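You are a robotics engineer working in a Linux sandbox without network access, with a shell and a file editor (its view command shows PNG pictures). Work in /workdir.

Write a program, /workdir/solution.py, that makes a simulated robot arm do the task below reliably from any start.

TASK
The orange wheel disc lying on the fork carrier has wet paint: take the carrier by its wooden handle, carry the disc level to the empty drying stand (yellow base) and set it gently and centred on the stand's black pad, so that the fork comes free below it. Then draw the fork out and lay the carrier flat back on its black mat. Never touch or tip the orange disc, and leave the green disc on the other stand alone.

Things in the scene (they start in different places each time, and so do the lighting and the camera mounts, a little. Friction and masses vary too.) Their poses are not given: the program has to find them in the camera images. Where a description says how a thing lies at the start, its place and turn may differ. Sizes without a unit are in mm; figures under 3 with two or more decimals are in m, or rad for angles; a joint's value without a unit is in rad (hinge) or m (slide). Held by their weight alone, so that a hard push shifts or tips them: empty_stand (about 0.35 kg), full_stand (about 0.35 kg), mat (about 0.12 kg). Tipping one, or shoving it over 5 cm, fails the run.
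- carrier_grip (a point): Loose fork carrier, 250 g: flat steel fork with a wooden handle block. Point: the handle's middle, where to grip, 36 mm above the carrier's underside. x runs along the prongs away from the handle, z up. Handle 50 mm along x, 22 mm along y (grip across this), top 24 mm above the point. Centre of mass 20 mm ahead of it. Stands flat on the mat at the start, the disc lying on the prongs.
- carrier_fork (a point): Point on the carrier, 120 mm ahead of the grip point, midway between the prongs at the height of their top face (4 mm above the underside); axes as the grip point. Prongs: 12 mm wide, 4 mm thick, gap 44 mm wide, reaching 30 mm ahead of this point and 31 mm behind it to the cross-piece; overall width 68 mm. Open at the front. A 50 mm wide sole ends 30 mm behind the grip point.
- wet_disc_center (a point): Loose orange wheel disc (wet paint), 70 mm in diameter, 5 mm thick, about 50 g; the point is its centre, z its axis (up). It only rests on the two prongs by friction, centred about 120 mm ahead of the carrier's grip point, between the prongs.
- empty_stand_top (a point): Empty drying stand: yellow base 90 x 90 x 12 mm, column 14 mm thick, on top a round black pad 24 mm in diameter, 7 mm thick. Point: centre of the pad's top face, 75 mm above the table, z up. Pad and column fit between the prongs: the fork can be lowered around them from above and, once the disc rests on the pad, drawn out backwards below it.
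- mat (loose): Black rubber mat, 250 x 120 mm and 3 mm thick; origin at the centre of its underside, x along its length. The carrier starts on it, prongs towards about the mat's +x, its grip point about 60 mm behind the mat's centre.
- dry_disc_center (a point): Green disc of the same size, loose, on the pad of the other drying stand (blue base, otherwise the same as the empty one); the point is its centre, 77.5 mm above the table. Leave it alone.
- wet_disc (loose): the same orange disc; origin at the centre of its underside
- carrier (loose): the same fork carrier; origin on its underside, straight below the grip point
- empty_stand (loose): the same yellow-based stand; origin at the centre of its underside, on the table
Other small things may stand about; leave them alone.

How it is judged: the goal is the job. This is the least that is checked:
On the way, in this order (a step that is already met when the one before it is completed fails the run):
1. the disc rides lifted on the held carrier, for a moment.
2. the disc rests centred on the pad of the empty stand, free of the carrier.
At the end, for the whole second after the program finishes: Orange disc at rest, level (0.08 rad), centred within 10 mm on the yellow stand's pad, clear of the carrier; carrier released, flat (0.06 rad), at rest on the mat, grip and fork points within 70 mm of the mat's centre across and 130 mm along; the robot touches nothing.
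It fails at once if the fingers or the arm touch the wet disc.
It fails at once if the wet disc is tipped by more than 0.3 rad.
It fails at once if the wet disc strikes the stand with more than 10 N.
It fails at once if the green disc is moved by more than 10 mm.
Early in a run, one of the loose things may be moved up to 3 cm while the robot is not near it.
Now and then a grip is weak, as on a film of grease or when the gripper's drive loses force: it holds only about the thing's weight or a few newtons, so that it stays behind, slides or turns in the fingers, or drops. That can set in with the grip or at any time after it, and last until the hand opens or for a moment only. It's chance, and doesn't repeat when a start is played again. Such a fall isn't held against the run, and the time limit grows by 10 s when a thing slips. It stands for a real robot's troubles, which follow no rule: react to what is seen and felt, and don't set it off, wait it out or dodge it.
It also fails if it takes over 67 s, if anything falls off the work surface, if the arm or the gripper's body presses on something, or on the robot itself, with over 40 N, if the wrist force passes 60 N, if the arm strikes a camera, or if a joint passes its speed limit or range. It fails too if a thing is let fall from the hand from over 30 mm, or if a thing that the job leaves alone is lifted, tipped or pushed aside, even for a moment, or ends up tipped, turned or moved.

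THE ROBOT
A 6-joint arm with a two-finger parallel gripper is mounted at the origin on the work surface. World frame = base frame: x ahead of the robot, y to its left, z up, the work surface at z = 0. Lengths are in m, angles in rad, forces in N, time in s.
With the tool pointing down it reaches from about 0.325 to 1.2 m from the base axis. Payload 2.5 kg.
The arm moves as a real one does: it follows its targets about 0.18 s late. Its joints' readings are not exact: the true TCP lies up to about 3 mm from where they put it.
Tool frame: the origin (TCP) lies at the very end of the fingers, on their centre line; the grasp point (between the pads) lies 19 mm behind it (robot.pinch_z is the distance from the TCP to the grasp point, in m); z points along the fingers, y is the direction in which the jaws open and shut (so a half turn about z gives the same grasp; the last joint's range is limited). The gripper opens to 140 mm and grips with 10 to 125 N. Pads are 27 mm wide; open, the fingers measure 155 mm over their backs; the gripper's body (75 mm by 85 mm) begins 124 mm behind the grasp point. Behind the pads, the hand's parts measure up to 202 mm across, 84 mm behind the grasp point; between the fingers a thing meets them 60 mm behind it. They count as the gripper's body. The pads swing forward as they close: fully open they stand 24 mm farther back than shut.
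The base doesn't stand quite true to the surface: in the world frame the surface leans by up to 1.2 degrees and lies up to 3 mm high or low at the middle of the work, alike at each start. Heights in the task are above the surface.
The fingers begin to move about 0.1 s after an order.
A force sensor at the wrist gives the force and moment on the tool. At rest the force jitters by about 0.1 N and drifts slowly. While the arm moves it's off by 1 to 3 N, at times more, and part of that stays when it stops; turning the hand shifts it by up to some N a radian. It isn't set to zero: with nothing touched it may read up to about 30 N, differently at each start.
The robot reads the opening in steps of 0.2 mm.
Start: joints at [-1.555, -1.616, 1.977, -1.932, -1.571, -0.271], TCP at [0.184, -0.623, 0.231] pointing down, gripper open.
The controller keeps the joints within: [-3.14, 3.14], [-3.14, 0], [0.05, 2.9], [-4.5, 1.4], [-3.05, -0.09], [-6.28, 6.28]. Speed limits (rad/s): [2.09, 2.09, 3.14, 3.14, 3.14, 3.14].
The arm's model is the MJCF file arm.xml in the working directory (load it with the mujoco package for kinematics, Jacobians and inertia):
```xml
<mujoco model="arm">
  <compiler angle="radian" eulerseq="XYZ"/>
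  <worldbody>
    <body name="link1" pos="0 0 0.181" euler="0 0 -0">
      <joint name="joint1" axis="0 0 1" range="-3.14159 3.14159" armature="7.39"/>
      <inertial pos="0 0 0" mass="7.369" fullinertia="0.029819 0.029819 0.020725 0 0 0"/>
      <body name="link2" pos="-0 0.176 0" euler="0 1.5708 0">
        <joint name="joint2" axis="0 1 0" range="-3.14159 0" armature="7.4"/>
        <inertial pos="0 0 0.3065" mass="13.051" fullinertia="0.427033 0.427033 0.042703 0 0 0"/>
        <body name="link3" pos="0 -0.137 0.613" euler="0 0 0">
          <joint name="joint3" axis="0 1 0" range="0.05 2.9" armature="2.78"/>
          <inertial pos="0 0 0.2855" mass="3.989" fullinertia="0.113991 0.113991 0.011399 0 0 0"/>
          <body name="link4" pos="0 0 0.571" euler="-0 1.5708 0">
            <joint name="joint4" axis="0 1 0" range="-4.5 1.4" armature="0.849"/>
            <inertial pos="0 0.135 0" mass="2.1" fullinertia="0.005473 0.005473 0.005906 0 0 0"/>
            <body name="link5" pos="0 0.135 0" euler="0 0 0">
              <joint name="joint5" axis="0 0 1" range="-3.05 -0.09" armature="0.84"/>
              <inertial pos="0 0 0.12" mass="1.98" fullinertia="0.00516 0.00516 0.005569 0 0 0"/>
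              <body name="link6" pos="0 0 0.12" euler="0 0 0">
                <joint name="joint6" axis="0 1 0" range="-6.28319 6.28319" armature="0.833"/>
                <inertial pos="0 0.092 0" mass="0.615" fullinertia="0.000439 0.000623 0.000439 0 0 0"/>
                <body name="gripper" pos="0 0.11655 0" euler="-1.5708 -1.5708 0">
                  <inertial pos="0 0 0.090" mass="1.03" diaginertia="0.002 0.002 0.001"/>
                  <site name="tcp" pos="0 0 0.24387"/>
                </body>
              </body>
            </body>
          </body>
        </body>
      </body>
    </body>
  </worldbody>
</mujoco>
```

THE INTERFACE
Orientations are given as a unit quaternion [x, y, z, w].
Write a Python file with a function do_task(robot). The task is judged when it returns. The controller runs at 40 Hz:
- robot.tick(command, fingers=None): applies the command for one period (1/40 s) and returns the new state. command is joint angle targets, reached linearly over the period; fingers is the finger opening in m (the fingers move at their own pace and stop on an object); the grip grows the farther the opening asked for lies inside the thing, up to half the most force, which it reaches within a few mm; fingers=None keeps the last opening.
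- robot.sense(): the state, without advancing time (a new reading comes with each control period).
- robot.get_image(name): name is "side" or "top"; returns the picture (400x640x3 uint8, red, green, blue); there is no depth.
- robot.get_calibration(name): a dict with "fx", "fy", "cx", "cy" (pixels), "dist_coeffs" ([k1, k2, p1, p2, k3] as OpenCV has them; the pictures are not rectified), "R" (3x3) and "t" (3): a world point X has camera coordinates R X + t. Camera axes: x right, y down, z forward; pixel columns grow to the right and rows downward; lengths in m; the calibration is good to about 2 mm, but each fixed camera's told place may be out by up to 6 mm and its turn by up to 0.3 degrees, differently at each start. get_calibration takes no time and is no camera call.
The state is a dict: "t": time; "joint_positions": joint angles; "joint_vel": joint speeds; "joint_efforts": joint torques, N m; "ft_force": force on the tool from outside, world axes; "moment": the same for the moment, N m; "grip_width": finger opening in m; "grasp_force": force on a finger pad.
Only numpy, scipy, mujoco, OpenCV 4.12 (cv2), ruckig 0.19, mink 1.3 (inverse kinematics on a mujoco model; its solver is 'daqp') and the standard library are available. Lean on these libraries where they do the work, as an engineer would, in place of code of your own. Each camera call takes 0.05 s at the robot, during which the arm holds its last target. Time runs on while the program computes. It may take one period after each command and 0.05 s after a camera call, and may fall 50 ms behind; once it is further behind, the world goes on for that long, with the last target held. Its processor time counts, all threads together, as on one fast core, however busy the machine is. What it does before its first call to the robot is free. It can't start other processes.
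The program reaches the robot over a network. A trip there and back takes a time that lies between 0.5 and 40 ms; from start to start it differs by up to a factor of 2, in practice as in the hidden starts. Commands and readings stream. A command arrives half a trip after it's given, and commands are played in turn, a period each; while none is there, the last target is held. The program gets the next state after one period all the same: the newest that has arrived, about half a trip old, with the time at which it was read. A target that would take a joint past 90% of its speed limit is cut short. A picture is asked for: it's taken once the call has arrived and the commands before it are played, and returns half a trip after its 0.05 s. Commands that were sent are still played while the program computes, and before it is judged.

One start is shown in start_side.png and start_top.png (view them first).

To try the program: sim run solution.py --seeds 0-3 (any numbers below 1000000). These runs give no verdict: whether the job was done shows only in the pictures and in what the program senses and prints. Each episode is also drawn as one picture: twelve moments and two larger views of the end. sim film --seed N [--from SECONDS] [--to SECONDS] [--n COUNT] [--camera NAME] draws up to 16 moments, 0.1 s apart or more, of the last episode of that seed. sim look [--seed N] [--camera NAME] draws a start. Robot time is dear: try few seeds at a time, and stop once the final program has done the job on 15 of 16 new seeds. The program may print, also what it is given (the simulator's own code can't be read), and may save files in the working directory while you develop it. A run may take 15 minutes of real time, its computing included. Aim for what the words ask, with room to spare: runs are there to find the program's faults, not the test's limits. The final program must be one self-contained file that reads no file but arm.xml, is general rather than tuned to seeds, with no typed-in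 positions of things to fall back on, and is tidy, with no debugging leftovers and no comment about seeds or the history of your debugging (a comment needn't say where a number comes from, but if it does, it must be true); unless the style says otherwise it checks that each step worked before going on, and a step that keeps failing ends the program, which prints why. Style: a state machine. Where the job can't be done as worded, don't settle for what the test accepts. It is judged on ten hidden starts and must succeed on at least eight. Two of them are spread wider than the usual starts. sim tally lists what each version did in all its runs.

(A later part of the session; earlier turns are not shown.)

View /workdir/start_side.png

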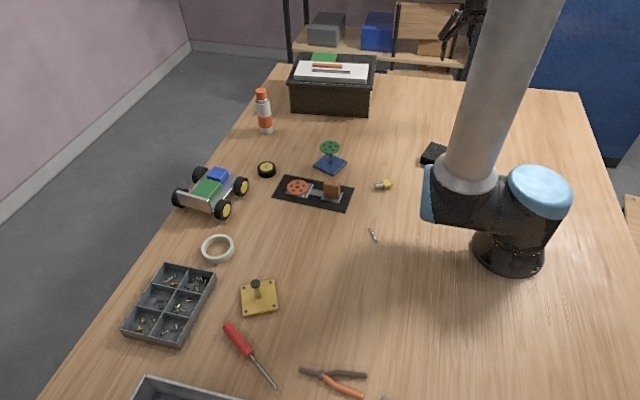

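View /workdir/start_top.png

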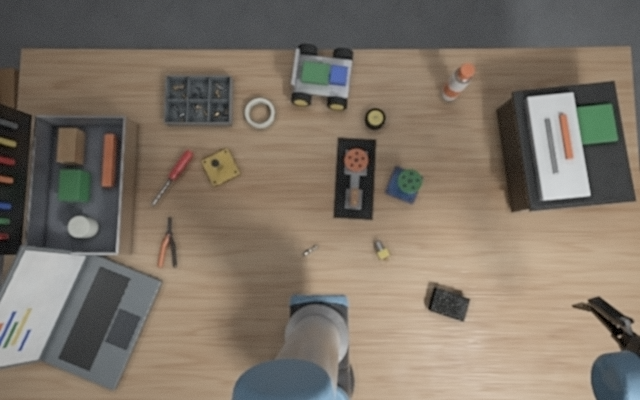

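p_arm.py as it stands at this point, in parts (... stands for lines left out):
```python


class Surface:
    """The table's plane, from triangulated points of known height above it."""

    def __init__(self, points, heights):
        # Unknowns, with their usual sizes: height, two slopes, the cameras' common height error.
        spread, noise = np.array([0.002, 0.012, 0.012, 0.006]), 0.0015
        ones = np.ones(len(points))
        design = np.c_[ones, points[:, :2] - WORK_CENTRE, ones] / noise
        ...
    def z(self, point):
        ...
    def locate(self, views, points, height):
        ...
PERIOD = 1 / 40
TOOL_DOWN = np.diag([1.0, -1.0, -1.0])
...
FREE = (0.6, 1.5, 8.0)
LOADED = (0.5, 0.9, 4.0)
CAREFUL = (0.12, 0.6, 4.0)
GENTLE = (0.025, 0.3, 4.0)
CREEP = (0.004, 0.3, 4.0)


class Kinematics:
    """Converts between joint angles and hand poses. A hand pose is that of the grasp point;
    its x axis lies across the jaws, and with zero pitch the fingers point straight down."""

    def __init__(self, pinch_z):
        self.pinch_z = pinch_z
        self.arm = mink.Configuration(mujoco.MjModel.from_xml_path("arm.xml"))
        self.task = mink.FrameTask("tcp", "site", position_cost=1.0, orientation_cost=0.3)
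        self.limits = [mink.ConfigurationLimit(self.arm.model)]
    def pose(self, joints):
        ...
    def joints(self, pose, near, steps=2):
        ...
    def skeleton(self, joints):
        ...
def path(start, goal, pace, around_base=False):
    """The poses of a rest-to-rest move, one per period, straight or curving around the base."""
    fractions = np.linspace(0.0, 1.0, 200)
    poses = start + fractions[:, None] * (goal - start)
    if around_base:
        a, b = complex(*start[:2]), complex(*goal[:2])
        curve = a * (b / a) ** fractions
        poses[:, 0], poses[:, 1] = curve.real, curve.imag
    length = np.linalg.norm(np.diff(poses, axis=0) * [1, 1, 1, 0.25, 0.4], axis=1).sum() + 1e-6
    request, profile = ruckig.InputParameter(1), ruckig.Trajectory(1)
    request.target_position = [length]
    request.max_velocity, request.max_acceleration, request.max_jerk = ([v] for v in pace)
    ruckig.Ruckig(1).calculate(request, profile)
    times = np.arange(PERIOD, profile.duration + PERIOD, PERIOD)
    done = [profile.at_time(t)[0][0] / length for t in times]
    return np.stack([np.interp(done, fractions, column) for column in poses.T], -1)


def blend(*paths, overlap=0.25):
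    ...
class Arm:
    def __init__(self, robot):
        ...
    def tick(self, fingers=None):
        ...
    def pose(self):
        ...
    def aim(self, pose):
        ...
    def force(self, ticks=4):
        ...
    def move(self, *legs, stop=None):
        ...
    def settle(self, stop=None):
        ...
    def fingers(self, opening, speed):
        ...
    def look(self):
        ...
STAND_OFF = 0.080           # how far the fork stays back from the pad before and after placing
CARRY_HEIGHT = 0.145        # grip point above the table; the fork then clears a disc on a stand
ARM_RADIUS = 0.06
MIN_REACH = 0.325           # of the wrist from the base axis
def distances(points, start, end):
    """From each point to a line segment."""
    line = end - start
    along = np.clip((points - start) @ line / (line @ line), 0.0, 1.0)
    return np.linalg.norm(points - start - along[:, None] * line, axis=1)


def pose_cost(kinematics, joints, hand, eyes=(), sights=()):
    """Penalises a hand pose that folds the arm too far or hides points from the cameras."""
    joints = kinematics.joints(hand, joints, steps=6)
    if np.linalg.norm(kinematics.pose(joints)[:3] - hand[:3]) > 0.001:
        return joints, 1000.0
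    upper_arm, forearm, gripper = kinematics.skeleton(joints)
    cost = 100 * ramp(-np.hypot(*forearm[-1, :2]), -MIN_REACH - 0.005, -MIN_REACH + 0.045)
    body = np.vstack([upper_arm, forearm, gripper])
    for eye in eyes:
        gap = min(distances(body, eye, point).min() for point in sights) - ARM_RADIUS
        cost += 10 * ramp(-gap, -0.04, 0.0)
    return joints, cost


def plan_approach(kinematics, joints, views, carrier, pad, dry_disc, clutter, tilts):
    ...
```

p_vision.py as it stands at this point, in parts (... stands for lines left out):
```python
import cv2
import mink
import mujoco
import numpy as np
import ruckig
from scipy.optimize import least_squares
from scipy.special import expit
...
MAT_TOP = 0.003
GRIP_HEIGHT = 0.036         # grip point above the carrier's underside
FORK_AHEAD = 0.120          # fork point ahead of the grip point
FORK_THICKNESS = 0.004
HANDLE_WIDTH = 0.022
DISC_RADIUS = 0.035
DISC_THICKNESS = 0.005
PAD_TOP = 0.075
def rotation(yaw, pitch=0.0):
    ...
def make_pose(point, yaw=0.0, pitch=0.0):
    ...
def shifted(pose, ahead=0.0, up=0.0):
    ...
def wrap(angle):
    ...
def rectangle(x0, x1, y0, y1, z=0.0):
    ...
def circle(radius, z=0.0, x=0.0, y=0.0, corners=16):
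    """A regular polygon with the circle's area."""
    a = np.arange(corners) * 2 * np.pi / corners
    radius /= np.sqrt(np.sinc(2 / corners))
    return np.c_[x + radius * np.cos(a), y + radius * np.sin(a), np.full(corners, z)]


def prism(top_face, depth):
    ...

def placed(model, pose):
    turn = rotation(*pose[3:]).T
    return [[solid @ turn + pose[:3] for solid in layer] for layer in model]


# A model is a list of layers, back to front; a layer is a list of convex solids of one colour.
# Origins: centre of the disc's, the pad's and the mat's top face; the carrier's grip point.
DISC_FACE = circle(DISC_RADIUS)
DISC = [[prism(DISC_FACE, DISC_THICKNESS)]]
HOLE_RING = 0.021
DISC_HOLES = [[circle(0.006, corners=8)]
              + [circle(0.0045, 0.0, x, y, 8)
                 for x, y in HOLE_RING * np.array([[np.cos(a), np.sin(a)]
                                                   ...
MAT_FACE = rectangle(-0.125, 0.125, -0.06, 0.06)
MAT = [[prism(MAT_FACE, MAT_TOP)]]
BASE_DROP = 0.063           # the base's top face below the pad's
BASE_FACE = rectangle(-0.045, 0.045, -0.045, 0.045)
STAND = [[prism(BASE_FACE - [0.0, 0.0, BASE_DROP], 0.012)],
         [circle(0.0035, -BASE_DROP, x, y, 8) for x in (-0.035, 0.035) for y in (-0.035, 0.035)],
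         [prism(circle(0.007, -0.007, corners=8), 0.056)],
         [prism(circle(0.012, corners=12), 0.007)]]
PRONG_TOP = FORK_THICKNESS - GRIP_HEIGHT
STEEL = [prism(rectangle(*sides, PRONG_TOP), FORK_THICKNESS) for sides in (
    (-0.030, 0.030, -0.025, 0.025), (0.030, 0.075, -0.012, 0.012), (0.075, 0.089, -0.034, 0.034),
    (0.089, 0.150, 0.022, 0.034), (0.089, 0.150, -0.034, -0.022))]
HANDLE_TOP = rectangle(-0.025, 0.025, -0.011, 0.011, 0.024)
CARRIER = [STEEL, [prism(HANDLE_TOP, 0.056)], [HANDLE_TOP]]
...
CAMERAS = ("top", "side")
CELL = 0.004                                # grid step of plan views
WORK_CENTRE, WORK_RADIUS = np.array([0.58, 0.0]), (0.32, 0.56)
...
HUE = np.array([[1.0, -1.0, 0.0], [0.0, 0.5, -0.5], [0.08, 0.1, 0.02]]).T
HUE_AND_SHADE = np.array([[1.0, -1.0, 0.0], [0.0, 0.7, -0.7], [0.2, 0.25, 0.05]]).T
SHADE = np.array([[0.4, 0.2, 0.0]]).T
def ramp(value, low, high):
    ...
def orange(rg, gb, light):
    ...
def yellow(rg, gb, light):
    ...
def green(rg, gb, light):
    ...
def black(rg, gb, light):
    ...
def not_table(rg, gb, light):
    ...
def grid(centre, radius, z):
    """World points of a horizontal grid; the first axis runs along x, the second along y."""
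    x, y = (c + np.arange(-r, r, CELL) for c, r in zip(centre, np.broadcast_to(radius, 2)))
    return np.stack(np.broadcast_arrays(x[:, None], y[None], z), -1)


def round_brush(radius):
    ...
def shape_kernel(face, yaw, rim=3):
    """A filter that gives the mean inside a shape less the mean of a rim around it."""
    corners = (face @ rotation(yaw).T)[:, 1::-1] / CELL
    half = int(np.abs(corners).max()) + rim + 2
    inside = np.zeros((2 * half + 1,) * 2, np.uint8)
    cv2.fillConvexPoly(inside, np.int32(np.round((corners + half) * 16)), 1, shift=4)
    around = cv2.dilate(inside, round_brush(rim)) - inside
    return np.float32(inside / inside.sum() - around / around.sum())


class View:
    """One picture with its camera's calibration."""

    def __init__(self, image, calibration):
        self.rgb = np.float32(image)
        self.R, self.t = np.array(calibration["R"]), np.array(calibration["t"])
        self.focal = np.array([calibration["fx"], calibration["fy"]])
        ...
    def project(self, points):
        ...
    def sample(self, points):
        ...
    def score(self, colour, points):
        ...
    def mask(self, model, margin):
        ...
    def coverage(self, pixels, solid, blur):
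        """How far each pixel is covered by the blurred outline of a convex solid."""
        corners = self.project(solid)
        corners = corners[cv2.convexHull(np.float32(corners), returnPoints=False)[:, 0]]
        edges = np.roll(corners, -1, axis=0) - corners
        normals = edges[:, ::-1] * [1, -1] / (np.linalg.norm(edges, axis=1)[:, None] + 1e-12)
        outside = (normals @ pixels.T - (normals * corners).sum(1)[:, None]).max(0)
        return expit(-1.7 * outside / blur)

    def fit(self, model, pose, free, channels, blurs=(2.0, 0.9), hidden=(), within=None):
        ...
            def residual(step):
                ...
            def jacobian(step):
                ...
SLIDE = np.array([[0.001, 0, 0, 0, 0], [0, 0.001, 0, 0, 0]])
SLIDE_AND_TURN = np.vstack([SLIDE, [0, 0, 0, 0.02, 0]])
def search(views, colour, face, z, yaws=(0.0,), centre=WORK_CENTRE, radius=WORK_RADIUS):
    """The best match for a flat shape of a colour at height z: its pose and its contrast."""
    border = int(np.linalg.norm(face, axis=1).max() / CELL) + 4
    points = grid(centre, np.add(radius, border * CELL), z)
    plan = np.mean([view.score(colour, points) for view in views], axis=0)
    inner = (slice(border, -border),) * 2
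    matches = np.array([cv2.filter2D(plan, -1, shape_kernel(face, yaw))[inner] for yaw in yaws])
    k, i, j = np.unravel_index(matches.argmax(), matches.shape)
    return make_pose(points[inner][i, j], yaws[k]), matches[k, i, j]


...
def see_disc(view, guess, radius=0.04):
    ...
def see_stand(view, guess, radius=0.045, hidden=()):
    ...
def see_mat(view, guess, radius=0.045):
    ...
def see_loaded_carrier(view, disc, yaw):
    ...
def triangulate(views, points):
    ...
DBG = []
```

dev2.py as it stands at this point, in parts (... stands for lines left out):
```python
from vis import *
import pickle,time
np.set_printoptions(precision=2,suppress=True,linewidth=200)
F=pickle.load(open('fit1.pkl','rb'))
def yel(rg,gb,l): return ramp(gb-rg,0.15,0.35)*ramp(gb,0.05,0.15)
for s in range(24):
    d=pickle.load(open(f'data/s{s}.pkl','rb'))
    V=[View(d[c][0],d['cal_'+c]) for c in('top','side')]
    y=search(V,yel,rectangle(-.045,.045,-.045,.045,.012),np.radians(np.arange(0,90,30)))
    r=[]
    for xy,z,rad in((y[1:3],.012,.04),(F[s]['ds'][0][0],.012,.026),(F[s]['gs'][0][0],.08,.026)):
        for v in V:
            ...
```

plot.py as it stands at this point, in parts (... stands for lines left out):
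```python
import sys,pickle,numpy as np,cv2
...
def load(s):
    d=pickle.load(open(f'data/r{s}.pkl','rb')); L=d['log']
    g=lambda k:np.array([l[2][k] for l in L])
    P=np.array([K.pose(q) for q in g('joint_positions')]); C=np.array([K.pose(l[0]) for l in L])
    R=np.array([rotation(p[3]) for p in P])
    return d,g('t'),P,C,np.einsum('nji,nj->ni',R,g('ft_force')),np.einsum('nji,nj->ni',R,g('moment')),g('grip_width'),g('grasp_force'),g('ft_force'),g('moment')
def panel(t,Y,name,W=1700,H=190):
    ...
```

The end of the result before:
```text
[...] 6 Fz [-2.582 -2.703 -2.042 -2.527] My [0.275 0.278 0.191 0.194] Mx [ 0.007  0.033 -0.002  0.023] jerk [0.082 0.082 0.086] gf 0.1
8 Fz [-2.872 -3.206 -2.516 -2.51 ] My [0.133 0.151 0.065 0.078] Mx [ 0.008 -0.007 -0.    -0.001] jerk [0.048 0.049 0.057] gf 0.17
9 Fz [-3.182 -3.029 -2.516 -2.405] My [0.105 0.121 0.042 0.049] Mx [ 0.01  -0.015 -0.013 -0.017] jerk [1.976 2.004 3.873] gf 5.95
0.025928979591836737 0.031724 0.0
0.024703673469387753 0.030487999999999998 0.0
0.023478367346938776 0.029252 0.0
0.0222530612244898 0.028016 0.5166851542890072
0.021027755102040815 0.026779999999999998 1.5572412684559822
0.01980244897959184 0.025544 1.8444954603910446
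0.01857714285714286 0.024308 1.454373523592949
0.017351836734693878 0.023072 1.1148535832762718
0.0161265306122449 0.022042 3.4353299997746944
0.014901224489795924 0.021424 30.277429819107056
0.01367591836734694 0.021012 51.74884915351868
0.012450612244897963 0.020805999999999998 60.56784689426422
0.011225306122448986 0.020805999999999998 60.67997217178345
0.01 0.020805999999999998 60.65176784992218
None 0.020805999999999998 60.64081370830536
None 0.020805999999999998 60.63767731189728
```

```bash
cd /workdir; cat > solution.py <<'E'
"""Sets the wet orange disc on the empty drying stand with the fork carrier.

Things are found by colour in both cameras and then measured by fitting drawings of them to the
pictures. Just short of the stand, disc and pad are measured in the same pair of pictures, so that
the errors of the cameras and of the arm cancel. The job is a state machine (class Job) in which
each state checks its result and names the next state.
"""
from collections import Counter
from enum import Enum, auto

import cv2
import mink
import mujoco
import numpy as np
import ruckig
from scipy.optimize import least_squares
from scipy.special import expit

cv2.setNumThreads(1)

# ---------------------------------------------------------------- geometry
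# A pose is (x, y, z, yaw, pitch); a positive pitch lowers the +x end.

MAT_TOP = 0.003
GRIP_BEHIND = 0.060         # grip point behind the mat's centre
GRIP_HEIGHT = 0.036         # grip point above the carrier's underside
FORK_AHEAD = 0.120          # fork point ahead of the grip point
TIPS_AHEAD = 0.150          # tips of the prongs ahead of the grip point
FORK_THICKNESS = 0.004
HANDLE_WIDTH = 0.022
DISC_RADIUS = 0.035
DISC_THICKNESS = 0.005
PAD_TOP = 0.075
BASE_TOP = 0.012
WET_DISC_TOP = MAT_TOP + FORK_THICKNESS + DISC_THICKNESS
DRY_DISC_TOP = PAD_TOP + DISC_THICKNESS
PRONG_TOP = FORK_THICKNESS - GRIP_HEIGHT    # relative to the grip point


def rotation(yaw, pitch=0.0):
    c, s, cp, sp = np.cos(yaw), np.sin(yaw), np.cos(pitch), np.sin(pitch)
    return np.array([[c * cp, -s, c * sp], [s * cp, c, s * sp], [-sp, 0.0, cp]])


def make_pose(point, yaw=0.0, pitch=0.0):
    return np.array([*point[:3], yaw, pitch], float)


def shifted(pose, ahead=0.0, up=0.0):
    """The pose moved horizontally along its heading, and vertically."""
    return pose + [ahead * np.cos(pose[3]), ahead * np.sin(pose[3]), up, 0.0, 0.0]


def at_height(pose, z):
    return shifted(pose, up=z - pose[2])


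def apart(a, b):
    """Horizontal distance."""
    return np.hypot(*(a[:2] - b[:2]))


def relative(points, pose):
    """Horizontal coordinates along and across a pose's heading."""
    return (points[..., :2] - pose[:2]) @ rotation(pose[3])[:2, :2]


def distances(points, start, end):
    """From each point to a line segment."""
    line = end - start
    along = np.clip((points - start) @ line / (line @ line), 0.0, 1.0)
    return np.linalg.norm(points - start - along[:, None] * line, axis=1)


def wrap(angle):
    return (angle + np.pi) % (2 * np.pi) - np.pi


def ramp(value, zero, one):
    return np.clip((value - zero) / (one - zero), 0.0, 1.0)


def rectangle(x0, x1, y0, y1, z=0.0):
    return np.array([[x0, y0, z], [x1, y0, z], [x1, y1, z], [x0, y1, z]])


def circle(radius, centre=(0.0, 0.0, 0.0), corners=8):
    """A regular polygon with the circle's area."""
    angles = np.arange(corners) * 2 * np.pi / corners
    radius /= np.sqrt(np.sinc(2 / corners))
    return centre + radius * np.c_[np.cos(angles), np.sin(angles), np.zeros(corners)]


def prism(top_face, depth):
    return np.vstack([top_face, top_face - [0.0, 0.0, depth]])


def placed(model, pose):
    turn = rotation(*pose[3:]).T
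    return [[solid @ turn + pose[:3] for solid in layer] for layer in model]


# A model is a list of layers, back to front; a layer is a list of convex solids of one colour.
# Origins: the centre of the disc's, the mat's and the pad's top face; the carrier's grip point.
DISC_FACE = circle(DISC_RADIUS, corners=16)
DISC = [[prism(DISC_FACE, DISC_THICKNESS)]]
HOLES = np.array([np.zeros(3)] + [0.021 * rotation(k * 2 * np.pi / 5)[:, 0] for k in range(5)])
DISC_HOLES = [[circle(0.006)] + [circle(0.0045, centre) for centre in HOLES[1:]]]
MAT_FACE = rectangle(-0.125, 0.125, -0.06, 0.06)
MAT = [[prism(MAT_FACE, MAT_TOP)]]
BASE_FACE = rectangle(-0.045, 0.045, -0.045, 0.045)
SCREWS = rectangle(-0.035, 0.035, -0.035, 0.035, BASE_TOP - PAD_TOP)
STAND = [[prism(BASE_FACE + [0.0, 0.0, BASE_TOP - PAD_TOP], BASE_TOP)],
         [circle(0.0035, centre) for centre in SCREWS],
         [prism(circle(0.007, (0.0, 0.0, -0.007)), 0.056)],
         [prism(circle(0.012, corners=12), 0.007)]]
STEEL_FACES = [rectangle(*sides, PRONG_TOP) for sides in (
    (-0.030, 0.030, -0.025, 0.025), (0.030, 0.075, -0.012, 0.012), (0.075, 0.089, -0.034, 0.034),
    (0.089, TIPS_AHEAD, 0.022, 0.034), (0.089, TIPS_AHEAD, -0.034, -0.022))]
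HANDLE_FACE = rectangle(-0.025, 0.025, -HANDLE_WIDTH / 2, HANDLE_WIDTH / 2, 0.024)
CARRIER = [[prism(face, FORK_THICKNESS) for face in STEEL_FACES],
           [prism(HANDLE_FACE, 0.024 - PRONG_TOP)], [HANDLE_FACE]]

# ------------------------------------------------------------------ vision

CAMERAS = ("top", "side")
CELL = 0.004                # grid step of plan views
WORK_CENTRE, WORK_EXTENT = np.array([0.58, 0.0]), np.array([0.32, 0.56])    # the area searched

# Colour channels that a fit compares, as mixes of red, green and blue.
HUE = np.array([[1.0, -1.0, 0.0], [0.0, 0.5, -0.5], [0.08, 0.1, 0.02]]).T
HUE_AND_SHADE = np.array([[1.0, -1.0, 0.0], [0.0, 0.7, -0.7], [0.2, 0.25, 0.05]]).T
SHADE = np.array([[0.4, 0.2, 0.0]]).T
# Ways in which a fit may change a pose; each row moves an outline by about 1 mm.
SLIDE = np.array([[0.001, 0.0, 0.0, 0.0, 0.0], [0.0, 0.001, 0.0, 0.0, 0.0]])
SLIDE_AND_TURN = np.vstack([SLIDE, [0.0, 0.0, 0.0, 0.012, 0.0]])


# Colour scores, from log(red / green), log(green / blue) and log(brightness), all relative to
# the table's. The two ratios hardly change with the lighting or in shadows.
def orange(rg, gb, light):
    return ramp(rg, 0.05, 0.16) * ramp(gb, -0.16, -0.06)


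def yellow(rg, gb, light):
    return ramp(gb, 0.06, 0.14) * ramp(abs(rg + 0.03), 0.18, 0.1)


def green(rg, gb, light):
    return ramp(rg, -0.25, -0.38) * ramp(gb, -0.25, -0.1)


def black(rg, gb, light):
    return ramp(light, -0.3, -0.6)


def steel(rg, gb, light):
    return ramp(rg + gb, -0.08, -0.25) * ramp(rg + gb, -0.9, -0.7) * ramp(light, -1.1, -0.4)


def not_table(rg, gb, light):
    return np.maximum(ramp(np.hypot(rg, gb), 0.1, 0.16), ramp(light, -0.8, -1.0))


def grid(centre, extent, z, step=CELL):
    """World points of a horizontal grid; the first axis runs along x, the second along y."""
    x, y = (c + np.arange(-e, e, step) for c, e in zip(centre, np.broadcast_to(extent, 2)))
    return np.stack(np.broadcast_arrays(x[:, None], y[None], z), -1)


def brush(radius):
    return cv2.getStructuringElement(cv2.MORPH_ELLIPSE, (2 * radius + 1,) * 2)


class View:
    """One picture with its camera's calibration."""

    def __init__(self, image, calibration):
        self.rgb = np.float32(image)
        self.R, self.t = np.array(calibration["R"]), np.array(calibration["t"])
        self.focal = np.array([calibration["fx"], calibration["fy"]])
        self.centre = np.array([calibration["cx"], calibration["cy"]])
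        self.distortion = calibration["dist_coeffs"]
        self.eye = -self.R.T @ self.t
        colours = self.sample(self.rgb, grid(WORK_CENTRE, 0.75 * WORK_EXTENT, 0.0, 0.015))
        self.table = np.median(colours.reshape(-1, 3), axis=0)

    def project(self, points):
        local = points @ self.R.T + self.t
        x, y = local[..., 0] / local[..., 2], local[..., 1] / local[..., 2]
        k1, k2, p1, p2, k3 = self.distortion
        r2 = x * x + y * y
        gain = 1 + r2 * (k1 + r2 * (k2 + r2 * k3)) + 2 * (p1 * y + p2 * x)
        return np.stack([x * gain + p2 * r2, y * gain + p1 * r2], -1) * self.focal + self.centre

    def sample(self, image, points):
        return cv2.remap(image, np.float32(self.project(points)), None, cv2.INTER_LINEAR,
                         borderMode=cv2.BORDER_REPLICATE)

    def score(self, colour, points):
        ratios = (self.sample(self.rgb, points) + 8) / (self.table + 8)
        r, g, b = np.moveaxis(np.log(ratios), -1, 0)
        return np.float32(colour(r - g, g - b, (r + g + b) / 3))

    def mask(self, model, margin):
        mask = np.zeros(self.rgb.shape[:2], np.uint8)
        for layer in model:
            for solid in layer:
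                cv2.fillConvexPoly(mask, cv2.convexHull(np.int32(self.project(solid) + 0.5)), 1)
        return cv2.dilate(mask, brush(margin)) > 0

    def coverage(self, pixels, solid, blur):
        """How far each pixel is covered by the blurred outline of a convex solid."""
        corners = self.project(solid)
        corners = corners[cv2.convexHull(np.float32(corners), returnPoints=False)[:, 0]]
        edges = np.roll(corners, -1, axis=0) - corners
        normals = edges[:, ::-1] * [1, -1] / (np.linalg.norm(edges, axis=1)[:, None] + 1e-12)
        outside = (normals @ pixels.T - (normals * corners).sum(1)[:, None]).max(0)
        return expit(-1.7 * outside / blur)

    def mismatch(self, model, pixels, seen, blur):
        """The picture less a drawing of a placed model, each layer in the colour that suits best."""
        shares, rest = [], np.ones(len(pixels))
        for layer in model[::-1]:
            cover = np.minimum(sum(self.coverage(pixels, solid, blur) for solid in layer), 1.0)
            shares.append(cover * rest)
            rest = rest * (1 - cover)
        shares = np.array(shares + [rest])
        colours = np.linalg.solve(shares @ shares.T + 1e-3 * np.eye(len(shares)), shares @ seen)
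        return (seen - shares.T @ colours).ravel()

    def fit(self, model, pose, free, channels, blurs=(2.0, 0.9), within=None, hidden=(), behind=()):
        """Moves a model until its drawing matches the picture, first blurred, then sharp.

        within: a model that bounds the pixels used. hidden: placed models whose pixels are left
        out. behind: placed models in the background.
        Returns the pose and the share of the picture's variance that the drawing explains.
        """
        for blur in blurs:
            used = (self.mask(placed(within, pose), 0) if within
                    else self.mask(placed(model, pose), int(2.5 + blur)))
            rows, columns = np.nonzero(used & ~self.mask(hidden, 2))
            if len(rows) < 30:
                return pose, 0.0
            pixels = np.float64(np.c_[columns, rows])
            image = cv2.GaussianBlur(self.rgb, (0, 0), blur - 0.3) if blur > 1 else self.rgb
            seen = image[rows, columns] @ channels

            def residual(step):
                drawing = [*behind, *placed(model, pose + step @ free)]
                return self.mismatch(drawing, pixels, seen, blur)

            result = least_squares(residual, np.zeros(len(free)), loss="soft_l1", f_scale=4.0,
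                                   x_scale=5.0, ftol=2e-3, max_nfev=8)
            pose = pose + result.x @ free
        return pose, 1 - np.sum(result.fun ** 2) / (np.sum((seen - seen.mean(0)) ** 2) + 1e-9)


def shape_kernel(faces, yaw, half):
    """A filter that gives the mean inside a flat shape less the mean of a rim around it."""
    inside = np.zeros((2 * half + 1,) * 2, np.uint8)
    for face in faces:
        corners = (face @ rotation(yaw).T)[:, 1::-1] / CELL + half
        cv2.fillConvexPoly(inside, np.int32(np.round(corners * 16)), 1, shift=4)
    rim = cv2.dilate(inside, brush(3)) - inside
    return np.float32(inside / inside.sum() - rim / rim.sum())


def search(views, colour, faces, z, yaws=(0.0,), centre=WORK_CENTRE, extent=WORK_EXTENT):
    """The best match for a flat shape of a colour at height z: its pose and its contrast."""
    half = int(np.linalg.norm(np.vstack(faces)[:, :2], axis=1).max() / CELL) + 5
    points = grid(centre[:2], extent + half * CELL, z)
    plan = np.mean([view.score(colour, points) for view in views], axis=0)
    inner = (slice(half, -half),) * 2
    matches = np.array([cv2.filter2D(plan, -1, shape_kernel(faces, yaw, half))[inner]
                        for yaw in yaws])
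    k, i, j = np.unravel_index(matches.argmax(), matches.shape)
    return make_pose(points[inner][i, j], yaws[k]), matches[k, i, j]


# Each see_ function looks near a guess in one view, taking the guess's height as true. It returns
# the pose found, or None if the thing isn't clearly seen.
def see_disc(view, guess, pitches=(0.0,)):
    """Measures the wet disc by its holes, which look the same on any background."""
    rough, contrast = search([view], orange, [DISC_FACE], guess[2], centre=guess, extent=0.055)
    if contrast < 0.2:
        return None
    spots = cv2.morphologyEx(np.uint8(view.rgb[..., 0]), cv2.MORPH_BLACKHAT, brush(4))
    centres = grid(rough[:2], 0.009, guess[2], 0.0015).reshape(-1, 3)
    turns = [(pitch, spin) for pitch in pitches for spin in np.radians(np.arange(0, 72, 4))]
    darkness = np.array([
        view.sample(spots, centres[:, None] + HOLES @ (rotation(guess[3], pitch) @ rotation(spin)).T)
        for pitch, spin in turns]).sum(-1)
    k, i = np.unravel_index(darkness.argmax(), darkness.shape)
    pitch, spin = turns[k]
    pose, match = view.fit(placed(DISC_HOLES, make_pose(np.zeros(3), spin)),
                           make_pose(centres[i], guess[3], pitch), SLIDE, SHADE, blurs=(0.9,),
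                           within=[[circle(0.027, corners=16)]])
    return pose if match > 0.35 else None


def see_pad(view, guess, hidden):
    """Measures the empty stand; the pose is that of its pad."""
    base, contrast = search([view], yellow, [BASE_FACE], guess[2] - PAD_TOP + BASE_TOP,
                            np.arange(6) * np.pi / 12, guess, 0.045)
    if contrast < 0.3:
        return None
    pose, match = view.fit(STAND, at_height(base, guess[2]), SLIDE_AND_TURN, HUE, hidden=hidden)
    return pose if match > 0.45 else None


def see_mat(view, guess):
    rough, contrast = search([view], black, [MAT_FACE], guess[2],
                             guess[3] + np.linspace(-0.3, 0.3, 7), guess, 0.06)
    if contrast < 0.25:
        return None
    pose, match = view.fit(MAT, rough, SLIDE_AND_TURN, HUE_AND_SHADE, blurs=(1.5,),
                           hidden=placed([[MAT_FACE * [0.8, 0.65, 1.0]]], rough))
    return pose if match > 0.4 else None


def carrier_under(disc, yaw):
    return shifted(make_pose(disc, yaw), -FORK_AHEAD, -DISC_THICKNESS - PRONG_TOP)


def see_loaded_carrier(view, disc, mat):
    """Measures the carrier under a disc that this view has seen on the mat."""
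    for turn in (0.0, -0.2, 0.2):
        pose, match = view.fit(CARRIER, carrier_under(disc, mat[3] + turn), SLIDE_AND_TURN,
                               HUE_AND_SHADE, hidden=placed(DISC, disc), behind=placed(MAT, mat))
        if match > 0.55 and apart(shifted(pose, FORK_AHEAD), disc) < 0.02:
            return pose
    return None


def see_empty_carrier(view, guess, extent, mat, hidden):
    """Measures the carrier standing upright on the table or the mat."""
    yaws = guess[3] + np.radians(np.arange(-90, 91, 7.5))
    rough, contrast = search([view], steel, STEEL_FACES, guess[2] + PRONG_TOP, yaws, guess, extent)
    if contrast < 0.12:
        return None
    pose, match = view.fit(CARRIER, at_height(rough, guess[2]), SLIDE_AND_TURN, HUE_AND_SHADE,
                           hidden=hidden, behind=placed(MAT, mat))
    return pose if match > 0.55 else None


def all_seen(sightings):
    return all(pose is not None for pose in sightings)


def largest_shift(sightings, earlier):
    """The largest horizontal shift in the views that see a thing; None if no view does."""
    return max((apart(now, then) for now, then in zip(sightings, earlier) if now is not None),
               default=None)


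def triangulate(views, sightings):
    """The point nearest to each view's line of sight."""
    sights = [pose[:3] - view.eye for view, pose in zip(views, sightings)]
    across = [np.eye(3) - np.outer(sight, sight) / (sight @ sight) for sight in sights]
    return np.linalg.solve(sum(across), sum(a @ view.eye for a, view in zip(across, views)))


class Surface:
    """The table's plane, from triangulated points of known height above it."""

    def __init__(self, points, heights):
        # Unknowns, with their usual sizes: height, two slopes, the cameras' common height error.
        spread, noise = np.array([0.002, 0.012, 0.012, 0.006]), 0.0015
        ones = np.ones(len(points))
        design = np.c_[ones, points[:, :2] - WORK_CENTRE, ones] / noise
        self.plane = np.linalg.solve(design.T @ design + np.diag(spread ** -2),
                                     design.T @ (points[:, 2] - heights) / noise)[:3]

    def z(self, point):
        return self.plane[0] + self.plane[1:] @ (point[:2] - WORK_CENTRE)

    def above(self, pose, height):
        return at_height(pose, self.z(pose) + height)

    def locate(self, views, sightings, height):
        """Where a point of known height lies; steeper lines of sight count for more."""
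        places, weights = [], []
        for view, pose in zip(views, sightings):
            sight = pose[:3] - view.eye
            places.append(view.eye + sight * (self.z(pose) + height - view.eye[2]) / sight[2])
            weights.append(sight[2] ** 2 / (sight @ sight))
        return make_pose(np.average(places, axis=0, weights=weights))


# --------------------------------------------------------------------- arm

PERIOD = 1 / 40
TOOL_DOWN = np.diag([1.0, -1.0, -1.0])
# Paces: speed, acceleration and jerk along a path.
FREE = (0.55, 1.5, 8.0)
LOADED = (0.5, 0.9, 4.0)    # far less acceleration than would slide the disc on the prongs
CAREFUL = (0.12, 0.6, 4.0)
GENTLE = (0.025, 0.3, 4.0)
CREEP = (0.004, 0.3, 4.0)
# Finger openings.
OPEN = 0.070
FIRM = HANDLE_WIDTH - 0.012
LIGHT = HANDLE_WIDTH - 0.0015   # holds the carrier, but lets it turn when it meets the table
FIRM_FORCE = 45.0               # least pad force of a sound firm grip


class Kinematics:
    """Converts between joint angles and hand poses. A hand pose is that of the grasp point;
    its heading lies across the jaws, and at zero pitch the fingers point straight down."""

    def __init__(self, pinch_z):
        self.pinch_z = pinch_z
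        self.arm = mink.Configuration(mujoco.MjModel.from_xml_path("arm.xml"))
        self.task = mink.FrameTask("tcp", "site", position_cost=1.0, orientation_cost=0.3)
        self.limits = [mink.ConfigurationLimit(self.arm.model)]

    def pose(self, joints):
        self.arm.update(joints)
        tcp = self.arm.data.site("tcp")
        axes = tcp.xmat.reshape(3, 3) @ TOOL_DOWN
        return make_pose(tcp.xpos + self.pinch_z * axes[:, 2], np.arctan2(-axes[0, 1], axes[1, 1]),
                         np.arctan2(-axes[2, 0], axes[2, 2]))

    def joints(self, pose, near, steps=2):
        axes = rotation(*pose[3:]) @ TOOL_DOWN
        self.task.set_target(mink.SE3.from_rotation_and_translation(
            mink.SO3.from_matrix(axes), pose[:3] + self.pinch_z * axes[:, 2]))
        self.arm.update(near)
        for _ in range(steps):
            step = mink.solve_ik(self.arm, [self.task], 1.0, "daqp", 1e-8, limits=self.limits)
            self.arm.integrate_inplace(step / max(1.0, 2 * np.abs(step).max()), 1.0)
        return self.arm.q.copy()

    def skeleton(self, joints):
        """The wrist's centre, and points along the arm and the hand."""
        self.arm.update(joints)
        data = self.arm.data
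        chain = [data.body(f"link{i}").xpos.copy() for i in range(2, 7)]
        wrist, tcp = chain[-1], data.site("tcp").xpos
        chain += [wrist + 0.15 * (wrist - tcp), tcp]
        return wrist, np.vstack([np.linspace(a, b, 20) for a, b in zip(chain, chain[1:])])


def path(start, goal, pace, around_base=False):
    """The poses of a rest-to-rest move, one per period, straight or curving around the base."""
    fractions = np.linspace(0.0, 1.0, 200)
    poses = start + fractions[:, None] * (goal - start)
    if around_base:
        a, b = complex(*start[:2]), complex(*goal[:2])
        curve = a * np.exp(fractions * (np.log(b) - np.log(a)))
        poses[:, 0], poses[:, 1] = curve.real, curve.imag
    metres = np.array([1.0, 1.0, 1.0, 0.3, 0.4])    # turns count as the travel of a lever
    length = np.linalg.norm(np.diff(poses, axis=0) * metres, axis=1).sum() + 1e-6
    request, profile = ruckig.InputParameter(1), ruckig.Trajectory(1)
    request.target_position = [length]
    request.max_velocity, request.max_acceleration, request.max_jerk = ([limit] for limit in pace)
    ruckig.Ruckig(1).calculate(request, profile)
    times = np.arange(PERIOD, profile.duration + PERIOD, PERIOD)
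    done = [profile.at_time(t)[0][0] / length for t in times]
    return np.stack([np.interp(done, fractions, column) for column in poses.T], -1)


def blend(paths, overlap=7):
    """Joins paths so that each begins a few periods before the last has ended."""
    joined = paths[0]
    for poses in paths[1:]:
        shared = min(overlap, len(joined) - 1, len(poses) - 1)
        cut = len(joined) - shared
        joined = np.vstack([joined[:cut], joined[cut:] + poses[:shared] - joined[-1], poses[shared:]])
    return joined


class GripWatch:
    """Feels a held thing slip: the pad force changes, or the wrist gets a sharp jolt."""

    def __init__(self, state):
        self.pad_force = state["grasp_force"]
        self.moments = [np.array(state["moment"])] * 3
        self.slipped = False
        self.lost_at = None     # joint angles at which the hand was first found empty

    def update(self, state):
        self.moments = self.moments[1:] + [np.array(state["moment"])]
        jolt = np.linalg.norm(np.diff(self.moments, 2, axis=0))
        if jolt > 0.4 or abs(state["grasp_force"] - self.pad_force) > 2.0:
            self.slipped = True
        if self.lost_at is None and state["grip_width"] < HANDLE_WIDTH - 0.006:
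            self.lost_at = np.array(state["joint_positions"])


class Arm:
    def __init__(self, robot):
        self.robot = robot
        self.kinematics = Kinematics(robot.pinch_z)
        self.state = robot.sense()
        self.command = np.array(self.state["joint_positions"])
        self.target = self.kinematics.pose(self.command)
        self.watch = None

    def tick(self, fingers=None):
        self.state = self.robot.tick(self.command, fingers)
        if self.watch:
            self.watch.update(self.state)

    def aim(self, pose):
        self.target = pose
        self.command = self.kinematics.joints(pose, self.command)

    def lift_force(self, ticks=4):
        """Waits, and returns the mean upward force on the tool, sensor offset included."""
        readings = []
        for _ in range(ticks):
            self.tick()
            readings.append(self.state["ft_force"][2])
        return np.mean(readings)

    def move(self, *legs, guard=None):
        """Runs legs of (goal, pace[, around_base]) and waits until the arm is at rest.
        Halts and returns False if the tool is pushed up with more than guard newtons."""
        limit = np.inf if guard is None else self.lift_force(2) + guard
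        starts = [self.target] + [leg[0] for leg in legs]
        for pose in blend([path(start, *leg) for start, leg in zip(starts, legs)]):
            self.aim(pose)
            self.tick()
            if self.state["ft_force"][2] > limit:
                break
        else:
            if self.settle(limit):
                return True
        self.aim(at_height(self.target, self.kinematics.pose(self.state["joint_positions"])[2]))
        self.settle()
        return False

    def settle(self, limit=np.inf):
        for _ in range(30):
            self.tick()
            if self.state["ft_force"][2] > limit:
                return False
            if (np.abs(self.state["joint_positions"] - self.command).max() < 5e-4
                    and np.abs(self.state["joint_vel"]).max() < 0.01):
                break
        return True

    def fingers(self, opening, speed):
        """Ramps the fingers to an opening and waits until they stand still."""
        self.watch = None
        start = self.state["grip_width"]
        for width in np.linspace(start, opening, int(abs(opening - start) / speed / PERIOD) + 2)[1:]:
            self.tick(width)
        for _ in range(10):
            before = self.state["grip_width"]
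            self.lift_force(6)
            if abs(self.state["grip_width"] - before) < 3e-4:
                break

    def close_on_handle(self):
        self.fingers(FIRM, 0.05)
        return self.grips_firmly()

    def grips_firmly(self):
        return (abs(self.state["grip_width"] - HANDLE_WIDTH) < 0.004
                and self.state["grasp_force"] > FIRM_FORCE)

    def watch_grip(self):
        self.watch = GripWatch(self.state)

    def look(self):
        return [View(self.robot.get_image(name), self.robot.get_calibration(name))
                for name in CAMERAS]


# ---------------------------------------------------------------- planning

STAND_OFF = 0.080           # how far the fork stays back from the pad before and after placing
CARRY_HEIGHT = 0.160        # of the grip point; the fork then passes well above a disc on a stand
RETURN_HEIGHT = 0.220       # the same for a carrier that has swung down in the fingers
TILTS = (0.0, -0.17, -0.35)     # leaning the hand back clears the top camera's view of the disc
ARM_RADIUS = 0.06
MIN_REACH = 0.325


def waiting_pose(pad, yaw, tilt):
    """The hand's pose with the disc just short of the stand."""
    return shifted(make_pose(pad, yaw, tilt), -FORK_AHEAD - STAND_OFF, CARRY_HEIGHT - PAD_TOP)


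def pose_cost(kinematics, near, hand, eyes=(), sights=()):
    """Penalises a hand pose that folds the arm too far or hides points from the cameras."""
    joints = kinematics.joints(hand, near, steps=7)
    if np.linalg.norm(kinematics.pose(joints)[:3] - hand[:3]) > 0.001:
        return 1000.0
    wrist, body = kinematics.skeleton(joints)
    cost = 100 * ramp(np.hypot(*wrist[:2]), MIN_REACH + 0.005, MIN_REACH - 0.045)
    for eye in eyes:
        gap = min(distances(body, eye, point[:3]).min() for point in sights) - ARM_RADIUS
        cost += 10 * ramp(gap, 0.04, 0.0)
    return cost


def plan_approach(arm, views, start, pad, dry_disc, clutter, tilts, failed_yaws):
    """Picks the heading from which the fork comes to the stand, and the hand's tilt."""
    kinematics, eyes = arm.kinematics, [view.eye for view in views]
    radial = np.arctan2(pad[1], pad[0])
    near_start = kinematics.joints(start, arm.command, steps=12)
    near_stand = kinematics.joints(make_pose(at_height(pad, CARRY_HEIGHT), radial), near_start, 12)
    options = []
    for tilt in tilts:
        tilt_cost = 2 * abs(tilt) + pose_cost(kinematics, near_start, make_pose(start, start[3], tilt))
        for yaw in radial + np.radians(np.arange(-90, 91, 10)):
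            hand = waiting_pose(pad, yaw, tilt)
            lane = shifted(hand, -0.03)[:2], pad[:2]
            cost = (tilt_cost + abs(yaw - start[3])
                    + pose_cost(kinematics, near_stand, hand, eyes,
                                [pad, shifted(hand, FORK_AHEAD, PRONG_TOP)])
                    + 100 * ramp(distances(dry_disc[None, :2], *lane)[0], 0.125, 0.09)
                    + 0.01 * np.sum(distances(clutter, *lane) < 0.055)
                    + 10 * sum(abs(yaw - failed) < 0.3 for failed in failed_yaws))
            options.append((cost, yaw, tilt))
    cost, yaw, tilt = min(options)
    if cost > 80:
        raise GiveUp("there is no clear way for the fork to come to the stand")
    return yaw, tilt


# ----------------------------------------------------------- state machine

MAX_FAILURES = 3            # per state
HOVER = 0.085               # hand above the handle before it goes down
TRIAL_LIFT = 0.015
FORK_DROP = 0.016           # how far the fork sinks below the disc once that rests on the pad
CENTRED = 0.006


class GiveUp(Exception):
    """The job can't be finished; the message says why."""


class State(Enum):
    SURVEY = auto()         # find everything and plan
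    REACH = auto()          # bring the open hand around the handle
    GRIP = auto()
    LIFT = auto()           # lift a little, and check that carrier and disc came along
    CARRY = auto()          # to just short of the stand
    ALIGN = auto()          # measure disc against pad; level the fork if it slipped
    LOWER = auto()          # set the disc on the pad
    WITHDRAW = auto()
    RETURN = auto()         # carry the empty carrier to above the mat
    LAY = auto()
    INSPECT = auto()        # check the result
    FETCH = auto()          # pick up an empty carrier that isn't on its mat
    DONE = auto()


class Job:
    """Sightings (discs, pads) are lists with one pose per camera. They carry that camera's error
    and are compared with other sightings; the other poses are best estimates in the world."""

    def __init__(self, robot):
        self.arm = Arm(robot)
        self.lookout = self.arm.target      # from its start the arm hides none of the work
        self.state = State.SURVEY
        self.failures = Counter()
        self.failed_yaws = []

    def run(self):
        try:
            while self.state is not State.DONE:
                self.state = getattr(self, "do_" + self.state.name.lower())()
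        except GiveUp as reason:
            self.report(f"giving up: {reason}")
            self.arm.settle()

    def report(self, message):
        print(f"{self.arm.state['t']:5.1f} s {self.state.name}: {message}")

    def retry(self, reason, state):
        self.failures[self.state] += 1
        if self.failures[self.state] > MAX_FAILURES:
            raise GiveUp(f"it keeps failing: {reason}")
        self.report(f"{reason}; back to {state.name}")
        return state

    # ---- states

    def do_survey(self):
        views = self.look_from_lookout()
        top = views[0]
        found = {"wet disc": search(views, orange, [DISC_FACE], WET_DISC_TOP),
                 "empty stand": search(views, yellow, [BASE_FACE], BASE_TOP, np.radians([0, 30, 60])),
                 "green disc": search(views, green, [DISC_FACE], DRY_DISC_TOP)}
        for name, (_, contrast) in found.items():
            if contrast < 0.3:
                return self.retry(f"the {name} isn't seen", State.SURVEY)
        disc, base, self.dry_disc = (pose for pose, _ in found.values())
        mat, _ = search(views, black, [MAT_FACE], MAT_TOP, np.radians(np.arange(-90, 90, 10)), disc, 0.1)
        if relative(disc, mat)[0] < 0:
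            mat[3] = wrap(mat[3] + np.pi)
        mat = see_mat(top, mat)
        self.discs = [see_disc(view, disc) for view in views]
        self.pads = [see_pad(view, at_height(base, PAD_TOP), self.full_stand()) for view in views]
        if not all_seen([mat, *self.discs, *self.pads]):
            return self.retry("the mat, the wet disc or the empty stand isn't clear", State.SURVEY)
        carrier = see_loaded_carrier(top, self.discs[0], mat)
        if carrier is None:
            return self.retry("the carrier isn't clear", State.SURVEY)

        dry_discs = [view.fit(DISC, self.dry_disc, SLIDE, HUE, blurs=(1.2,))[0] for view in views]
        landmarks = np.array([triangulate(views, seen) for seen in (self.discs, self.pads, dry_discs)])
        self.surface = Surface(landmarks, np.array([WET_DISC_TOP, PAD_TOP, DRY_DISC_TOP]))
        self.disc = self.surface.locate(views, self.discs, WET_DISC_TOP)
        self.pad = self.surface.locate(views, self.pads, PAD_TOP)
        self.top_error = (self.discs[0] - self.disc) * [1, 1, 0, 0, 0]
        self.mat = mat - self.top_error
        points = grid(WORK_CENTRE, WORK_EXTENT + 0.09, 0.0)
        points = points[top.score(not_table, points) > 0.5]
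        self.clutter = points[(np.abs(relative(points, mat)) > MAT_FACE[2, :2] + 0.01).any(1)
                              & (np.abs(relative(points, self.pads[0])) > 0.055).any(1), :2]

        self.grip = self.grip_pose(carrier - self.top_error, MAT_TOP)
        self.plan(views, self.grip, TILTS)
        self.grip[4] = self.tilt
        self.mat_grip_z = self.grip[2]
        self.disc_over_hand = landmarks[0, 2] - self.grip[2]
        return State.REACH

    def do_reach(self):
        self.hover_over(self.grip)
        discs = [see_disc(view, disc) for view, disc in zip(self.arm.look(), self.discs)]
        shift = largest_shift(discs, self.discs)
        if shift is None or shift > 0.003:
            return self.retry("the wet disc is no longer where it was", State.SURVEY)
        if not self.arm.move((self.grip, CAREFUL), guard=10.0):
            return self.retry("the fingers met something on the way down", State.SURVEY)
        return State.GRIP

    def do_grip(self):
        self.unloaded_force = self.arm.lift_force()
        if not self.arm.close_on_handle():
            self.arm.fingers(OPEN, 0.1)
            return self.retry("the handle isn't firmly gripped", State.SURVEY)
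        return State.LIFT

    def do_lift(self):
        views = self.arm.look()
        before = see_disc(views[1], self.discs[1])
        self.follow_stand(views)
        held = self.trial_lift()
        if held and before is not None:
            # In the side view, a disc that stayed low seems to have shifted.
            after = see_disc(self.arm.look()[1], shifted(before, up=TRIAL_LIFT))
            held = after is None or apart(after, before) < 0.006
        if not held:
            self.set_down(self.grip)
            return self.retry("the carrier slipped as it was lifted", State.SURVEY)
        return State.CARRY

    def do_carry(self):
        goal = waiting_pose(self.pad, self.yaw, self.tilt)
        self.arm.move((self.surface.above(self.arm.target, CARRY_HEIGHT), LOADED), (goal, LOADED, True))
        if self.arm.watch.lost_at is not None:
            raise GiveUp("the carrier fell out of the hand with the wet disc on it")
        return State.ALIGN

    def do_align(self):
        hand, slipped = self.arm.target, self.arm.watch.slipped
        views = self.arm.look()
        expected = shifted(make_pose(hand, hand[3]), FORK_AHEAD, self.disc[2] - self.grip[2])
        discs = [see_disc(view, expected, (0.0, 0.12, 0.24) if slipped else (0.0,)) for view in views]
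        pads = [None if disc is None else
                see_pad(view, self.pad, self.full_stand() + placed(DISC, disc)
                        + placed(CARRIER, carrier_under(disc, hand[3])))
                for view, disc in zip(views, discs)]
        if not all_seen(pads):
            self.failed_yaws.append(self.yaw)
            self.plan(views, hand, [self.tilt])
            return self.retry("the disc and the pad aren't both clear in both views", State.CARRY)

        disc = triangulate(views, discs)
        sag = hand[2] + self.disc_over_hand - disc[2]
        if sag > (0.006 if slipped else 0.012):
            # Most of a sag comes from turning in the fingers, the rest from sliding down.
            turn = 0.85 * np.arctan(sag / FORK_AHEAD)
            self.disc_over_hand -= 0.15 * sag
            self.arm.watch.slipped = True
            self.arm.move((hand - [0, 0, 0, 0, turn], CAREFUL))
            self.plan(views, self.arm.target, [self.tilt - turn])
            return self.retry(f"the fork had dipped and was raised by {turn:.2f} rad", State.CARRY)

        self.pads = pads
        self.touchdown = hand + make_pose(triangulate(views, pads) + [0, 0, DISC_THICKNESS] - disc)
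        return State.LOWER

    def do_lower(self):
        arm, waiting, touchdown = self.arm, self.arm.target, self.touchdown
        over_pad = shifted(touchdown, up=0.035)
        clear = arm.move((over_pad, LOADED), (shifted(touchdown, up=0.007), CAREFUL),
                         (shifted(touchdown, up=-FORK_DROP), GENTLE), guard=8.0)
        error = self.disc_off_pad(arm.look())
        if clear and (error is None or error < CENTRED):
            return State.WITHDRAW
        if arm.watch.lost_at is not None:
            raise GiveUp("the carrier fell out of the hand before the disc was centred on the pad")
        arm.move((shifted(touchdown, up=0.007), GENTLE), (over_pad, CAREFUL), (waiting, LOADED))
        return self.retry("the disc isn't centred on the pad" if clear else "the fork met the stand",
                          State.ALIGN)

    def do_withdraw(self):
        self.arm.move((shifted(self.arm.target, -STAND_OFF), CAREFUL))
        error = self.disc_off_pad(self.arm.look())
        if error is None or error > CENTRED + 0.003:
            raise GiveUp("the disc didn't stay centred on the pad as the fork was drawn out")
        return State.RETURN

    def do_return(self):
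        arm = self.arm
        self.resting = at_height(make_pose(shifted(self.mat, -GRIP_BEHIND), self.mat[3], self.tilt),
                                 self.mat_grip_z)
        if arm.watch.lost_at is None:
            arm.move((self.surface.above(arm.target, RETURN_HEIGHT), FREE),
                     (self.surface.above(self.resting, RETURN_HEIGHT), FREE, True),
                     (shifted(self.resting, up=TIPS_AHEAD - GRIP_HEIGHT), FREE))
        if arm.watch.lost_at is None:
            return State.LAY
        self.last_held, self.scatter = arm.kinematics.pose(arm.watch.lost_at), 0.2
        arm.watch = None
        return self.retry("the empty carrier fell out of the hand", State.INSPECT)

    def do_lay(self):
        if self.arm.watch.slipped:
            self.report("the carrier has slipped, so it is lowered by feel")
        else:
            self.arm.move((shifted(self.resting, up=0.02), LOADED))
        self.set_down(self.resting)
        self.last_held, self.scatter = self.resting, 0.08
        return State.INSPECT

    def do_inspect(self):
        views = self.look_from_lookout()
        error = self.disc_off_pad(views)
        if error is None or error > CENTRED + 0.003:
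            return self.retry("the disc isn't seen centred on the pad", State.INSPECT)
        mat = see_mat(views[0], self.mat + self.top_error)
        if mat is not None:
            self.mat = mat - self.top_error
        carrier = see_empty_carrier(
            views[0], at_height(make_pose(self.last_held, self.last_held[3]), MAT_TOP + GRIP_HEIGHT),
            self.scatter, self.mat + self.top_error,
            self.full_stand() + placed(STAND + DISC, self.pads[0]))
        if carrier is None:
            return self.retry("the carrier isn't seen standing upright", State.INSPECT)
        self.carrier = carrier - self.top_error
        ends = np.array([shifted(self.carrier, -0.03), shifted(self.carrier, TIPS_AHEAD)])
        if (np.abs(relative(ends, self.mat)) > (0.125, 0.03)).any():
            return self.retry("the carrier isn't well on its mat", State.FETCH)
        self.report(f"done; the disc is {error * 1000:.1f} mm off the pad's centre")
        return State.DONE

    def do_fetch(self):
        arm, carrier = self.arm, self.carrier
        if min(apart(carrier, self.pad), apart(carrier, self.dry_disc)) < 0.09:
            raise GiveUp("the carrier's handle lies too near a disc to be gripped")
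        on_mat = (np.abs(relative(carrier, self.mat)) < MAT_FACE[2, :2]).all()
        grip, self.tilt = self.grip_pose(carrier, MAT_TOP if on_mat else 0.0), 0.0
        if pose_cost(arm.kinematics, arm.kinematics.joints(grip, arm.command, 12), grip) > 99:
            raise GiveUp("the carrier lies out of the arm's reach")
        self.last_held, self.scatter = grip, 0.08
        self.hover_over(grip)
        if not arm.move((grip, CAREFUL), guard=10.0):
            return self.retry("the fingers met something on the way down", State.INSPECT)
        self.unloaded_force = arm.lift_force()
        if not (arm.close_on_handle() and self.trial_lift()):
            self.set_down(grip)
            return self.retry("the carrier isn't firmly held", State.INSPECT)
        if apart(shifted(grip, FORK_AHEAD), self.pad) < STAND_OFF:
            # The prongs lie under the wet disc: draw them out before rising.
            arm.move((shifted(arm.target, relative(self.pad, grip)[0] - FORK_AHEAD - STAND_OFF), CAREFUL))
        return State.RETURN

    # ---- steps that the states share

    def full_stand(self):
        return placed(STAND + DISC, self.dry_disc)

    def grip_pose(self, carrier, ground):
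        """A little above the handle's middle, clear of the sole, and towards the centre of mass."""
        return self.surface.above(shifted(carrier, 0.004), ground + GRIP_HEIGHT + 0.003)

    def plan(self, views, start, tilts):
        self.yaw, self.tilt = plan_approach(self.arm, views, start, self.pad, self.dry_disc,
                                            self.clutter, tilts, self.failed_yaws)

    def follow_stand(self, views):
        """Plans anew if the empty stand has been moved."""
        for view, earlier in zip(views, self.pads):
            pad = see_pad(view, earlier, self.full_stand())
            if pad is not None:
                if apart(pad, earlier) > 0.005:
                    self.pad = self.pad + make_pose(pad - earlier)
                    self.plan(views, self.grip, [self.tilt])
                return

    def look_from_lookout(self):
        arm = self.arm
        if apart(arm.target, self.lookout) > 0.001:
            arm.move((shifted(arm.target, up=0.03), CAREFUL),
                     (at_height(arm.target, self.lookout[2]), FREE), (self.lookout, FREE, True))
        return arm.look()

    def hover_over(self, grip):
        self.arm.tick(OPEN)
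        self.arm.move((at_height(grip, self.lookout[2]), FREE, True), (shifted(grip, up=HOVER), FREE))

    def trial_lift(self):
        """Lifts a little; tells whether the grip is still firm and bears the carrier's weight."""
        arm = self.arm
        arm.move((shifted(arm.target, up=TRIAL_LIFT), CAREFUL))
        arm.watch_grip()
        weight = self.unloaded_force - arm.lift_force(3)
        return weight > 1.5 and arm.grips_firmly()

    def disc_off_pad(self, views):
        """How far the disc seems off the pad's centre, in the worse view; None if it isn't seen."""
        return largest_shift([see_disc(view, shifted(pad, up=DISC_THICKNESS))
                              for view, pad in zip(views, self.pads)], self.pads)

    def set_down(self, resting):
        """Lowers the carrier by feel until it stands flat, and lets go.
        resting: the hand's pose for a standing carrier that hasn't slipped."""
        arm, near, standing = self.arm, 0.003, False
        if arm.grips_firmly():
            arm.fingers(LIGHT, 0.1)
        if arm.target[2] > resting[2] + near and not arm.move((shifted(resting, up=near), GENTLE), guard=3.0):
            # The carrier hangs nose down and its tips have touched. The hand follows an arc about
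            # the tips, along which the handle turns in the fingers.
            heights = np.linspace(arm.target[2] - resting[2] + near, near, 5)
            reach = np.sqrt(np.maximum(TIPS_AHEAD ** 2 - heights * (heights + 2 * GRIP_HEIGHT), 0.0))
            arc = [shifted(resting, TIPS_AHEAD - r, h) for r, h in zip(reach, heights)]
            arm.move((shifted(arm.target, up=near), CAREFUL), (arc[0], CAREFUL))
            standing = not arm.move(*((pose, GENTLE) for pose in arc[1:]), guard=10.0)
        if not standing:
            arm.move((shifted(resting, up=-0.008), CREEP), guard=1.5)
        arm.fingers(OPEN, 0.1)


def do_task(robot):
    Job(robot).run()
E
cat > dev7.py <<'E'
from solution import *
import solution as S, pickle,time
np.set_printoptions(precision=3,suppress=True,linewidth=220)
LOG=[]
_f=View.fit
def fit(self,*a,**k):
    r=_f(self,*a,**k); LOG.append('m%.2f'%r[1]); return r
View.fit=fit
_s=S.search
def se(*a,**k):
    r=_s(*a,**k); LOG.append('c%.2f'%r[1]); return r
S.search=se
class Fake:
    pinch_z=.0188
    def __init__(s,d): s.d=d
    def sense(s): return dict(t=0,joint_positions=np.array([-1.555,-1.616,1.977,-1.932,-1.571,-.271]))
    def get_image(s,n): return s.d[n][0]
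    def get_calibration(s,n): return s.d['cal_'+n]
F=pickle.load(open('fit2.pkl','rb')); J={}
for s in range(24):
    LOG.clear(); j=Job(Fake(pickle.load(open(f'data/s{s}.pkl','rb')))); t=time.process_time(); st=j.do_survey(); J[s]=j
    print(s,st.name,'%.2f'%(time.process_time()-t),j.grip,'%.2f'%j.yaw,'ddisc',*[np.round(1000*(a-b)[:2],1) for a,b in zip(j.discs,F[s][2])],' '.join(LOG))
for s in (0,1,2,3,4,5,6,7,8,9):
    d=pickle.load(open(f'data/r{s}.pkl','rb')); j=J[s]; LOG.clear()
    if s==7: print(see_disc(View(d['imgs'][7][2],d['cal']['side']),make_pose([.574,-.224,.024])),LOG); continue
    if s==9: 
        for c,i in(('top',16),('side',17)): print(see_disc(View(d['imgs'][i][2],d['cal'][c]),make_pose([.455,-.2,.11],.18),(0,.12,.24)),LOG)
    v=View(d['imgs'][-2][2],d['cal']['top']); LOG.clear(); t=time.process_time()
    c=see_empty_carrier(v,at_height(make_pose(j.grip,j.grip[3]),.039),.2,j.mat+j.top_error,j.full_stand()+placed(STAND+DISC,j.pads[0])); print(s,None if c is None else c-j.grip,LOG,time.process_time()-t)
E
OMP_NUM_THREADS=1 python dev7.py
```

```text
  0.0 s SURVEY: the mat, the wet disc or the empty stand isn't clear; back to SURVEY
Traceback (most recent call last):
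  File "/workdir/dev7.py", line 22, in <module>
    print(s,st.name,'%.2f'%(time.process_time()-t),j.grip,'%.2f'%j.yaw,'ddisc',*[np.round(1000*(a-b)[:2],1) for a,b in zip(j.discs,F[s][2])],' '.join(LOG))
                                                   ^^^^^^
AttributeError: 'Job' object has no attribute 'grip'
```

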